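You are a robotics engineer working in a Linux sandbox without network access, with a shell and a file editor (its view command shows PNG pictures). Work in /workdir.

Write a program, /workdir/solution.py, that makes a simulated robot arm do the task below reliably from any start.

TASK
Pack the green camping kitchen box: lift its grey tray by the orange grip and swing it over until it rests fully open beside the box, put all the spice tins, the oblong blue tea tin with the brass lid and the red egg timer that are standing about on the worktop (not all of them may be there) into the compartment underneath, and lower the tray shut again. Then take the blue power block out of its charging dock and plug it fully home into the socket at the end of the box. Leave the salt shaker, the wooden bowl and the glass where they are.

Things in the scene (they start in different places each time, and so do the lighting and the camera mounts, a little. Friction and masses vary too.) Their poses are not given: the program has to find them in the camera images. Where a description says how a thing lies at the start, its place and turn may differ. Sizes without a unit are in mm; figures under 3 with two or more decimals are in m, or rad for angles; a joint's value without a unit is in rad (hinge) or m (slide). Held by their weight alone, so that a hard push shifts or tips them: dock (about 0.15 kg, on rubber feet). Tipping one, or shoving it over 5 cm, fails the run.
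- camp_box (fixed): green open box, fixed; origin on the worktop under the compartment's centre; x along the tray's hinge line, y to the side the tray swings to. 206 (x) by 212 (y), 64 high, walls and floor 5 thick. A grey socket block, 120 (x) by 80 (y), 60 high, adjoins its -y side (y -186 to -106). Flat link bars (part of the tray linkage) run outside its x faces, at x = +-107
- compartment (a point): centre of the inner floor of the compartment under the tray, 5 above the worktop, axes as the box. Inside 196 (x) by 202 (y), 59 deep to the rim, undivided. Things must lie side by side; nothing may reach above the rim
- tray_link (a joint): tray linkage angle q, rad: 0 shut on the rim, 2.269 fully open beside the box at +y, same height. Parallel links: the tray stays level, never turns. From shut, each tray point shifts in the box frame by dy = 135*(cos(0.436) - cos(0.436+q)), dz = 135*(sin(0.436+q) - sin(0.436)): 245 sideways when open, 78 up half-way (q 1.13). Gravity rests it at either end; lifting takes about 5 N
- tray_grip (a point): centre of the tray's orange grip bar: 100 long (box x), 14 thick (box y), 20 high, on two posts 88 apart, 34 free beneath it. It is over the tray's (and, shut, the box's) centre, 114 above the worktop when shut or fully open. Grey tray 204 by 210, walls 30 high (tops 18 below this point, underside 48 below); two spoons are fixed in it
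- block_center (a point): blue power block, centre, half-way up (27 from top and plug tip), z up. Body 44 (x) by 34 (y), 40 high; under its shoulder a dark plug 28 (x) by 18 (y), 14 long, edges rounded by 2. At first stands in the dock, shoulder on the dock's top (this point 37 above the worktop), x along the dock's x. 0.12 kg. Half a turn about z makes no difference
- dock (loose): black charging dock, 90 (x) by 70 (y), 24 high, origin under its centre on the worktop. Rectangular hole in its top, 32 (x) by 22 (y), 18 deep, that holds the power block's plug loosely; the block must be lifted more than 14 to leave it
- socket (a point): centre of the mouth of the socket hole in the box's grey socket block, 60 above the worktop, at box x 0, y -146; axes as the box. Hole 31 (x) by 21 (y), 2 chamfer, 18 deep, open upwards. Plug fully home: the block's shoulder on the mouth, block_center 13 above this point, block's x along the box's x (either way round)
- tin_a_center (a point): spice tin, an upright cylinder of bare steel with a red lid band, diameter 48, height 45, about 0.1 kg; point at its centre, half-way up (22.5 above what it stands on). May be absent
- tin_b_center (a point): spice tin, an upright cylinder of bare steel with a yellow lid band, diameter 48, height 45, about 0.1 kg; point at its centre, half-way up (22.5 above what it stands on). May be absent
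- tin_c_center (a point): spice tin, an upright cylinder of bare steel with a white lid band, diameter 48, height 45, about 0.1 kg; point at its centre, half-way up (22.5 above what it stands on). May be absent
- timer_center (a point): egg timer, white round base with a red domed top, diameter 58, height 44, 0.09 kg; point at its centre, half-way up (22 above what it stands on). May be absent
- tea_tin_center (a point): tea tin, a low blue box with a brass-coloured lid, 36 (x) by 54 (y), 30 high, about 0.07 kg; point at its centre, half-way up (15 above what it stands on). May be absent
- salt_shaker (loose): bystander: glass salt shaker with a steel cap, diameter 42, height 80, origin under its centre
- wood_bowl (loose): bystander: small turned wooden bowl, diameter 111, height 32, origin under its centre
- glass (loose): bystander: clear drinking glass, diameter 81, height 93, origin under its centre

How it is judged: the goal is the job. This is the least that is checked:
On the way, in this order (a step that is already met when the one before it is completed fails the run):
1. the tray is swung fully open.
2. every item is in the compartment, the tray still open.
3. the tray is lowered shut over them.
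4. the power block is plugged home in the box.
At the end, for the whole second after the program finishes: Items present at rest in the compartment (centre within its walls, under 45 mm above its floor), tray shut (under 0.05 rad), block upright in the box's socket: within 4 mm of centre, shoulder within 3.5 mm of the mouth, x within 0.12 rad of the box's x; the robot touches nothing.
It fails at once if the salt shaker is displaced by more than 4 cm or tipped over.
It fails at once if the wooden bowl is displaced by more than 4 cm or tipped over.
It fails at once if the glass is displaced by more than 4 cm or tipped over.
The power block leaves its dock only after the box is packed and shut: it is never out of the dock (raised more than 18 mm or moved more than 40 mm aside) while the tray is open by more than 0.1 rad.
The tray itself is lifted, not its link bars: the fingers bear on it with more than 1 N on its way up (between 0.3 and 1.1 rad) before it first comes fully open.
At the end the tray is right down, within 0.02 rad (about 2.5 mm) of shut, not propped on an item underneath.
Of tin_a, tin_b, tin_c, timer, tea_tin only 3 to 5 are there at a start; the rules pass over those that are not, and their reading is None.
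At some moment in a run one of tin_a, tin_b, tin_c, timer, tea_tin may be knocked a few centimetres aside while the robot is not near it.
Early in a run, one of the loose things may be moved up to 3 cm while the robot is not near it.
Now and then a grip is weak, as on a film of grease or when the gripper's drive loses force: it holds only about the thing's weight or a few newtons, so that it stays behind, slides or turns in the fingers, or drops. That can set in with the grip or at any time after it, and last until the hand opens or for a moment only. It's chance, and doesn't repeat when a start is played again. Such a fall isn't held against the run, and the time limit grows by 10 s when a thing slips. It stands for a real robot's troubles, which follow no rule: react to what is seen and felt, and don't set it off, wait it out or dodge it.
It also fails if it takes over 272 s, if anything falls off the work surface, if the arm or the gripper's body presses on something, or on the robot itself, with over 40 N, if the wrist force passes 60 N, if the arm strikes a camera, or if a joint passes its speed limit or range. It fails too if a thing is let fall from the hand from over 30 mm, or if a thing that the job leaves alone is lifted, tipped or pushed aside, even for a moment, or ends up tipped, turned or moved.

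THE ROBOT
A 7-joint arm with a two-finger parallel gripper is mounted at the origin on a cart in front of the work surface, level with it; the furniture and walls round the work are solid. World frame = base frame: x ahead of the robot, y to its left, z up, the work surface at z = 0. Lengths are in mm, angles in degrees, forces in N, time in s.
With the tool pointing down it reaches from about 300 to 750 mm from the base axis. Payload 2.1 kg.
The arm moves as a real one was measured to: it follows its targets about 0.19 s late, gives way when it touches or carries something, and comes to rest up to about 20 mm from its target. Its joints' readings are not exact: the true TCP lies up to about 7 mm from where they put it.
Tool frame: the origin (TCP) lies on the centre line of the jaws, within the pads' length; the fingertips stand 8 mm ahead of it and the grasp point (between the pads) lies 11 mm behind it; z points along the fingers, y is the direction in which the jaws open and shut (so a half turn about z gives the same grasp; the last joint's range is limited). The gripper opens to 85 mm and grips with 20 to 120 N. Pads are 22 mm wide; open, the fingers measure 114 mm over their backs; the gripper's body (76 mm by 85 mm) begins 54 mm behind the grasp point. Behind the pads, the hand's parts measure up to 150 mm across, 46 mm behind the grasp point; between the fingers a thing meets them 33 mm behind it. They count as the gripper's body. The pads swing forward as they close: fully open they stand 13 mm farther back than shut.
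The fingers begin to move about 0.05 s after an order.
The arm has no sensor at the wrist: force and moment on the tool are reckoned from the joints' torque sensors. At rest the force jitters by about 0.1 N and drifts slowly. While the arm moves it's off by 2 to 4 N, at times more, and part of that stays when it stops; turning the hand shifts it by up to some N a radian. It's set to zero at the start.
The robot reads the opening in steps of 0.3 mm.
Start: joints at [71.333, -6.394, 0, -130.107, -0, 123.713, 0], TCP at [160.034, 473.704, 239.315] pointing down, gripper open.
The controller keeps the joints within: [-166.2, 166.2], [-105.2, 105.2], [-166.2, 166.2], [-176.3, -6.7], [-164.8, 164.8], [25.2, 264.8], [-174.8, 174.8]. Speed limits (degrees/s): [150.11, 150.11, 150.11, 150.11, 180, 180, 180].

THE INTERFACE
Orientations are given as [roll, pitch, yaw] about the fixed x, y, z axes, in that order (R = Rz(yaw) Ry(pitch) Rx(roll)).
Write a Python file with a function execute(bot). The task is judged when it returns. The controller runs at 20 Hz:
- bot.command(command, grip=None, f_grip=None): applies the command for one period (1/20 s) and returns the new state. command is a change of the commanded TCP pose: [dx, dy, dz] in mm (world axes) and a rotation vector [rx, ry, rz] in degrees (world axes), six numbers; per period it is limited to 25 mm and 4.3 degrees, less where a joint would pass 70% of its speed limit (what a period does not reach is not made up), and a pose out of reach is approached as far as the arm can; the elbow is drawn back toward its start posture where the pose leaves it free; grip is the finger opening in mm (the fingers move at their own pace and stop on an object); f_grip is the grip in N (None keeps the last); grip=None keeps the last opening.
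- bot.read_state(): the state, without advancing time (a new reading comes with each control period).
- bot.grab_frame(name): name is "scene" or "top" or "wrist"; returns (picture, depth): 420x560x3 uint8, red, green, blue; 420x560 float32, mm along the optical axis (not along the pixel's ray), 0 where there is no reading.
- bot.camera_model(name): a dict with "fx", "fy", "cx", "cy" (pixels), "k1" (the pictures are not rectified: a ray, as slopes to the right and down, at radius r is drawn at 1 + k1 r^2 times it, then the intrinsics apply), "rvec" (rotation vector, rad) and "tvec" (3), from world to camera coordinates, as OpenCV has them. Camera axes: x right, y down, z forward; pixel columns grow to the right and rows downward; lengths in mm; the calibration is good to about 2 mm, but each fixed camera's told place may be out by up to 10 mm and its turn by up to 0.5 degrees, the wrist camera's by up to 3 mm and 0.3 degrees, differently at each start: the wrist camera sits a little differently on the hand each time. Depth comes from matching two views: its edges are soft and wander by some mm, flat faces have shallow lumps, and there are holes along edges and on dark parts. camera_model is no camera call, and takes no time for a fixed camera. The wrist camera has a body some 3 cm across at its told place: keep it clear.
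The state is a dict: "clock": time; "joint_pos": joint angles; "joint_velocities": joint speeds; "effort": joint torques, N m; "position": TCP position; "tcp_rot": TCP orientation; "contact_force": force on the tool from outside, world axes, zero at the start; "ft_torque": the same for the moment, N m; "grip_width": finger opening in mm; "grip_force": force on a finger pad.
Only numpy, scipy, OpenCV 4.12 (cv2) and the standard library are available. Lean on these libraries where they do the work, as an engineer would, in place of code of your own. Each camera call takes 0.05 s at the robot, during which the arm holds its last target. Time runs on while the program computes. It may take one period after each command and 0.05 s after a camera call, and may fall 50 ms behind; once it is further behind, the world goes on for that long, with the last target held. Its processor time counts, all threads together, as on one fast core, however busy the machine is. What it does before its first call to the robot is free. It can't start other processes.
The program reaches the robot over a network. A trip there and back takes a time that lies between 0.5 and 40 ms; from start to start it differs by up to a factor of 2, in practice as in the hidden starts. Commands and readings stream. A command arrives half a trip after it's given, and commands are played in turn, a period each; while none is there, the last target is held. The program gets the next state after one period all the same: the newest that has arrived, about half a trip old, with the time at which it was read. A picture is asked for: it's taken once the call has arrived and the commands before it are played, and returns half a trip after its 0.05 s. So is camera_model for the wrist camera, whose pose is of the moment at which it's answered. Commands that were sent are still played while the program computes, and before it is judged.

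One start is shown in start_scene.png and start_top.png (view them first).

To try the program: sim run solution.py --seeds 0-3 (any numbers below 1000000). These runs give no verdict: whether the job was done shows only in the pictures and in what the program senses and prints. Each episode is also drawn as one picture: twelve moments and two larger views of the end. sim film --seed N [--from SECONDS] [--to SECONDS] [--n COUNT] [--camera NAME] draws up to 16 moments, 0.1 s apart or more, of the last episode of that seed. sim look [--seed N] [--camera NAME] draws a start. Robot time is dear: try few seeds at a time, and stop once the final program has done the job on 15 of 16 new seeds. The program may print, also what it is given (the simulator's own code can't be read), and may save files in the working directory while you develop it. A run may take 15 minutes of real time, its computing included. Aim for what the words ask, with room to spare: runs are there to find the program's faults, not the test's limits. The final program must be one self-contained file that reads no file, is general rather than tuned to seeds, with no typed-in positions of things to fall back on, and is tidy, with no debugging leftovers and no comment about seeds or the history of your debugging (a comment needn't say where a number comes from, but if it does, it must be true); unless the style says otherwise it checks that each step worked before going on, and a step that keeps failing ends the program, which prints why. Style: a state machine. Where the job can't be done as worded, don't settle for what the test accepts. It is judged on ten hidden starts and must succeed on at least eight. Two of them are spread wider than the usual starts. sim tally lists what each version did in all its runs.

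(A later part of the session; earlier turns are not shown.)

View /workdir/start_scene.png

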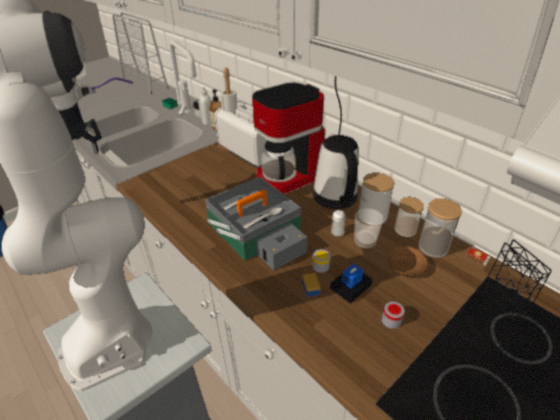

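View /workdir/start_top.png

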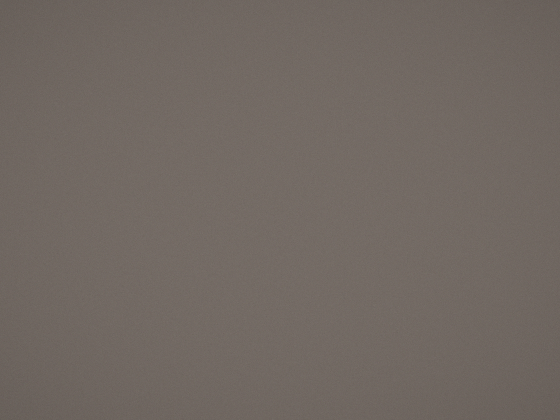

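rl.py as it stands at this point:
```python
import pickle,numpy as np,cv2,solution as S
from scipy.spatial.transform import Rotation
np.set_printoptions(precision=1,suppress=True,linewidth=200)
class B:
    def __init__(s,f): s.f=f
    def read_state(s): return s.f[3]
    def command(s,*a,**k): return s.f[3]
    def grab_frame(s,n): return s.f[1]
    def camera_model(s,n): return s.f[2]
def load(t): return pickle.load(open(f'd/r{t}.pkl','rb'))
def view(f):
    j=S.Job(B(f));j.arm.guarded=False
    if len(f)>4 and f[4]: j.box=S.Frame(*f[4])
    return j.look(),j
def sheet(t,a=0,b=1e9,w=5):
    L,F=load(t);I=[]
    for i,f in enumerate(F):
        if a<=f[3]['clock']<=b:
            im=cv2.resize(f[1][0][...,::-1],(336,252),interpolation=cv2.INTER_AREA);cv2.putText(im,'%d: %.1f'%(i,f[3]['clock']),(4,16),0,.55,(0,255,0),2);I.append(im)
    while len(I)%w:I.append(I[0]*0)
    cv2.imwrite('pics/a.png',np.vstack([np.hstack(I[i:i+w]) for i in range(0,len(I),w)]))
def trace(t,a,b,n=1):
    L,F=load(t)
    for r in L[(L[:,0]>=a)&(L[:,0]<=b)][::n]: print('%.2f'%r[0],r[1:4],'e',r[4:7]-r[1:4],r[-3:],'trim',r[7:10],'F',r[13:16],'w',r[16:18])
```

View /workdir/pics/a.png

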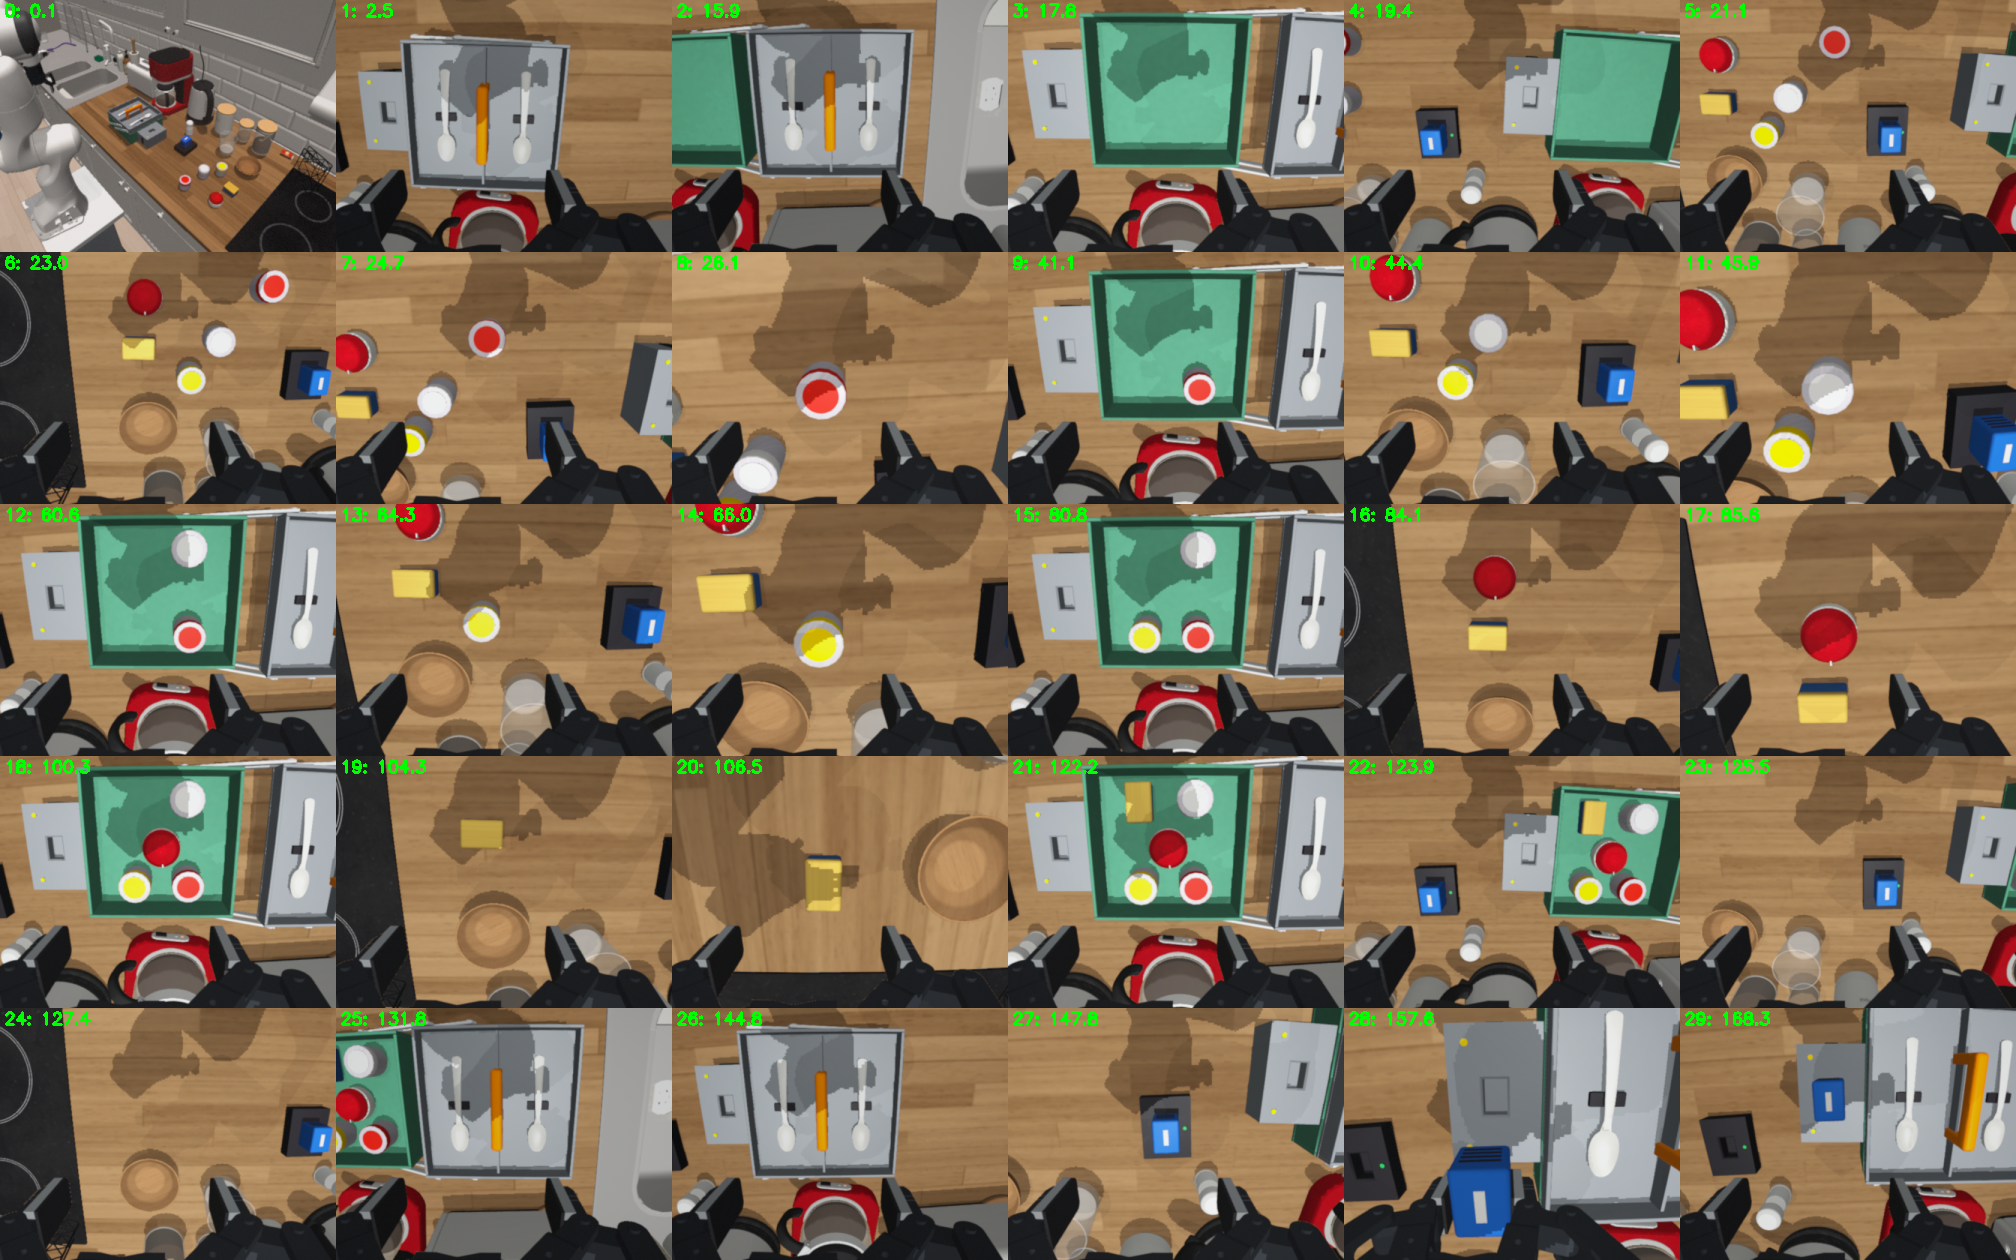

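```bash
cd /workdir; cat > idf.py <<'E'
from rl import *
from scipy.optimize import least_squares
np.set_printoptions(precision=3)
def jac(q):
    a=[0,0,0,82.5,-82.5,0,88];dd=[333,0,316,0,384,0,0];al=np.radians([0,-90,90,90,-90,90,90]);M=np.eye(4);Z=[];O=[]
    for i in range(7):
        X=np.eye(4);X[:3,:3]=Rotation.from_euler('XZ',[al[i],q[i]]).as_matrix();X[:3,3]=[a[i],-np.sin(al[i])*dd[i],np.cos(al[i])*dd[i]];M=M@X;Z.append(M[:3,2]);O.append(M[:3,3])
    p=M[:3,3]+272.4*M[:3,2];Z=np.array(Z);return np.r_[np.cross(Z,p-O).T,Z.T],M[:3,:3]
if __name__=='__main__':
    L,F=load('853539');q=np.radians(L[:,18:25]);JR=[jac(x) for x in q];J=np.array([j[0] for j in JR]);Rm=Rotation.from_matrix([j[1] for j in JR])
    Rc=Rotation.from_rotvec(L[:,10:13])*Rotation.from_rotvec(L[:,25:28],degrees=True)*Rm
    R0=Rotation.from_euler('x',np.pi)
    c=L[:,1:4]+L[:,7:10]
    E=[];e=c[0].copy();r=Rc[0]
    for i in range(len(c)):
        k=max(i-3,0);e+=.4*(c[k]-e);r=Rotation.from_rotvec(.4*(Rc[k]*r.inv()).as_rotvec())*r
        E.append(np.r_[e-L[i,4:7],(r*Rm[i].inv()).as_rotvec()])
    E=np.array(E);v=np.gradient(q,axis=0)/.05;acc=np.gradient(v,axis=0)/.05
    t=L[:,0];ok=~(((t>8)&(t<14))|((t>135)&(t<143))|(t>161.8))
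    np.savez('d/id.npz',E=E,J=J,q=q,v=v,ok=ok,t=t)
    import matplotlib;matplotlib.use('Agg');import matplotlib.pyplot as P
E
python3 idf.py 2>&1 | tail -1; cat > id2.py <<'E'
import numpy as np,cv2
np.set_printoptions(precision=3,suppress=True,linewidth=160)
D=np.load('d/id.npz');E,J,q,v,ok,t=[D[k] for k in('E','J','q','v','ok','t')]
# planar joints 2,4,6: error per joint against time
dq=np.array([np.linalg.pinv(j*np.array([1,1,1,300,300,300])[:,None])@(e*[1,1,1,300,300,300]) for j,e in zip(J,E)])
im=np.full((7*180,1800,3),255,np.uint8)
for j in range(7):
    k=np.flatnonzero((t>23)&(t<53));x=(k-k[0])*3;y0=j*180+90
    cv2.line(im,(0,y0),(1800,y0),(200,200,200))
    cv2.polylines(im,[np.c_[x,y0-np.clip(dq[k,j]*4000,-88,88)].astype(np.int32)],False,(0,0,255))
    cv2.polylines(im,[np.c_[x,y0-np.tanh(v[k,j]/.02)*40].astype(np.int32)],False,(255,0,0))
cv2.imwrite('pics/a.png',im)
for dl in(1e-4,3e-4,1e-3,3e-3):
    s=np.zeros(7);Sx=[]
    for i in range(len(q)):
        s=np.clip(s+(q[i]-q[max(i-1,0)])/dl,-1,1);Sx.append(s)
    Sx=np.array(Sx);W=np.array([1,1,1,200,200,200])
    k=ok&(abs(v[:,[1,3,5]]).min(1)>.006)&(abs(v).max(1)<.3)
    A=np.concatenate([J*Sx[:,None,:],J,J*v[:,None,:],np.tile(np.eye(6),(len(J),1,1))],2)[k]*W[:,None];b=E[k]*W
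    w=np.linalg.lstsq(A.reshape(-1,27),b.ravel(),rcond=1e-6)[0]
    print(dl,k.sum(),b.std(0),(b-A@w).std(0),'\n fr',w[:7]*1000,'\n bias',w[7:14]*1000,'\n visc',w[14:21],w[21:])
E
python3 id2.py
```

View /workdir/pics/a.png

```text
ModuleNotFoundError: No module named 'matplotlib'
0.0001 462 [5.397 3.9   4.223 2.584 2.449 1.978] [2.745 2.509 3.794 1.394 1.404 1.186] 
 fr [-0.329  1.07  -2.153  3.284  9.481  7.476 11.515] 
 bias [-3.219 -4.559  3.025  2.25   4.498  5.608 78.239] 
 visc [-0.012  0.055  0.029  0.059  0.023  0.099  0.011] [-0.752 -2.417 -0.356 -0.002  0.009  0.08 ]
0.0003 462 [5.397 3.9   4.223 2.584 2.449 1.978] [2.828 2.492 3.793 1.43  1.443 1.167] 
 fr [-0.881  0.685 -2.973  2.896  9.015  7.171 11.229] 
 bias [-3.609 -5.15   3.34   1.764  4.283  5.509 73.387] 
 visc [-0.008  0.057  0.035  0.061  0.033  0.101  0.012] [-0.586 -2.366 -0.481 -0.002  0.009  0.075]
0.001 462 [5.397 3.9   4.223 2.584 2.449 1.978] [2.956 2.448 3.775 1.476 1.477 1.186] 
 fr [-1.539 -0.16  -3.915  2.082  8.288  6.844 10.666] 
 bias [-3.919 -5.675  3.596  1.372  3.906  5.379 66.703] 
 visc [-0.003  0.063  0.041  0.066  0.055  0.103  0.015] [-0.433 -2.293 -0.592 -0.001  0.009  0.068]
0.003 462 [5.397 3.9   4.223 2.584 2.449 1.978] [3.079 2.388 3.694 1.524 1.507 1.281] 
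 fr [-2.24  -1.305 -4.884  0.767  7.233  5.934  9.737] 
 bias [-4.184 -5.981  3.864  1.262  3.093  4.775 56.191] 
 visc [0.003 0.07  0.046 0.073 0.106 0.108 0.021] [-0.252 -2.206 -0.686 -0.001  0.008  0.058]
```

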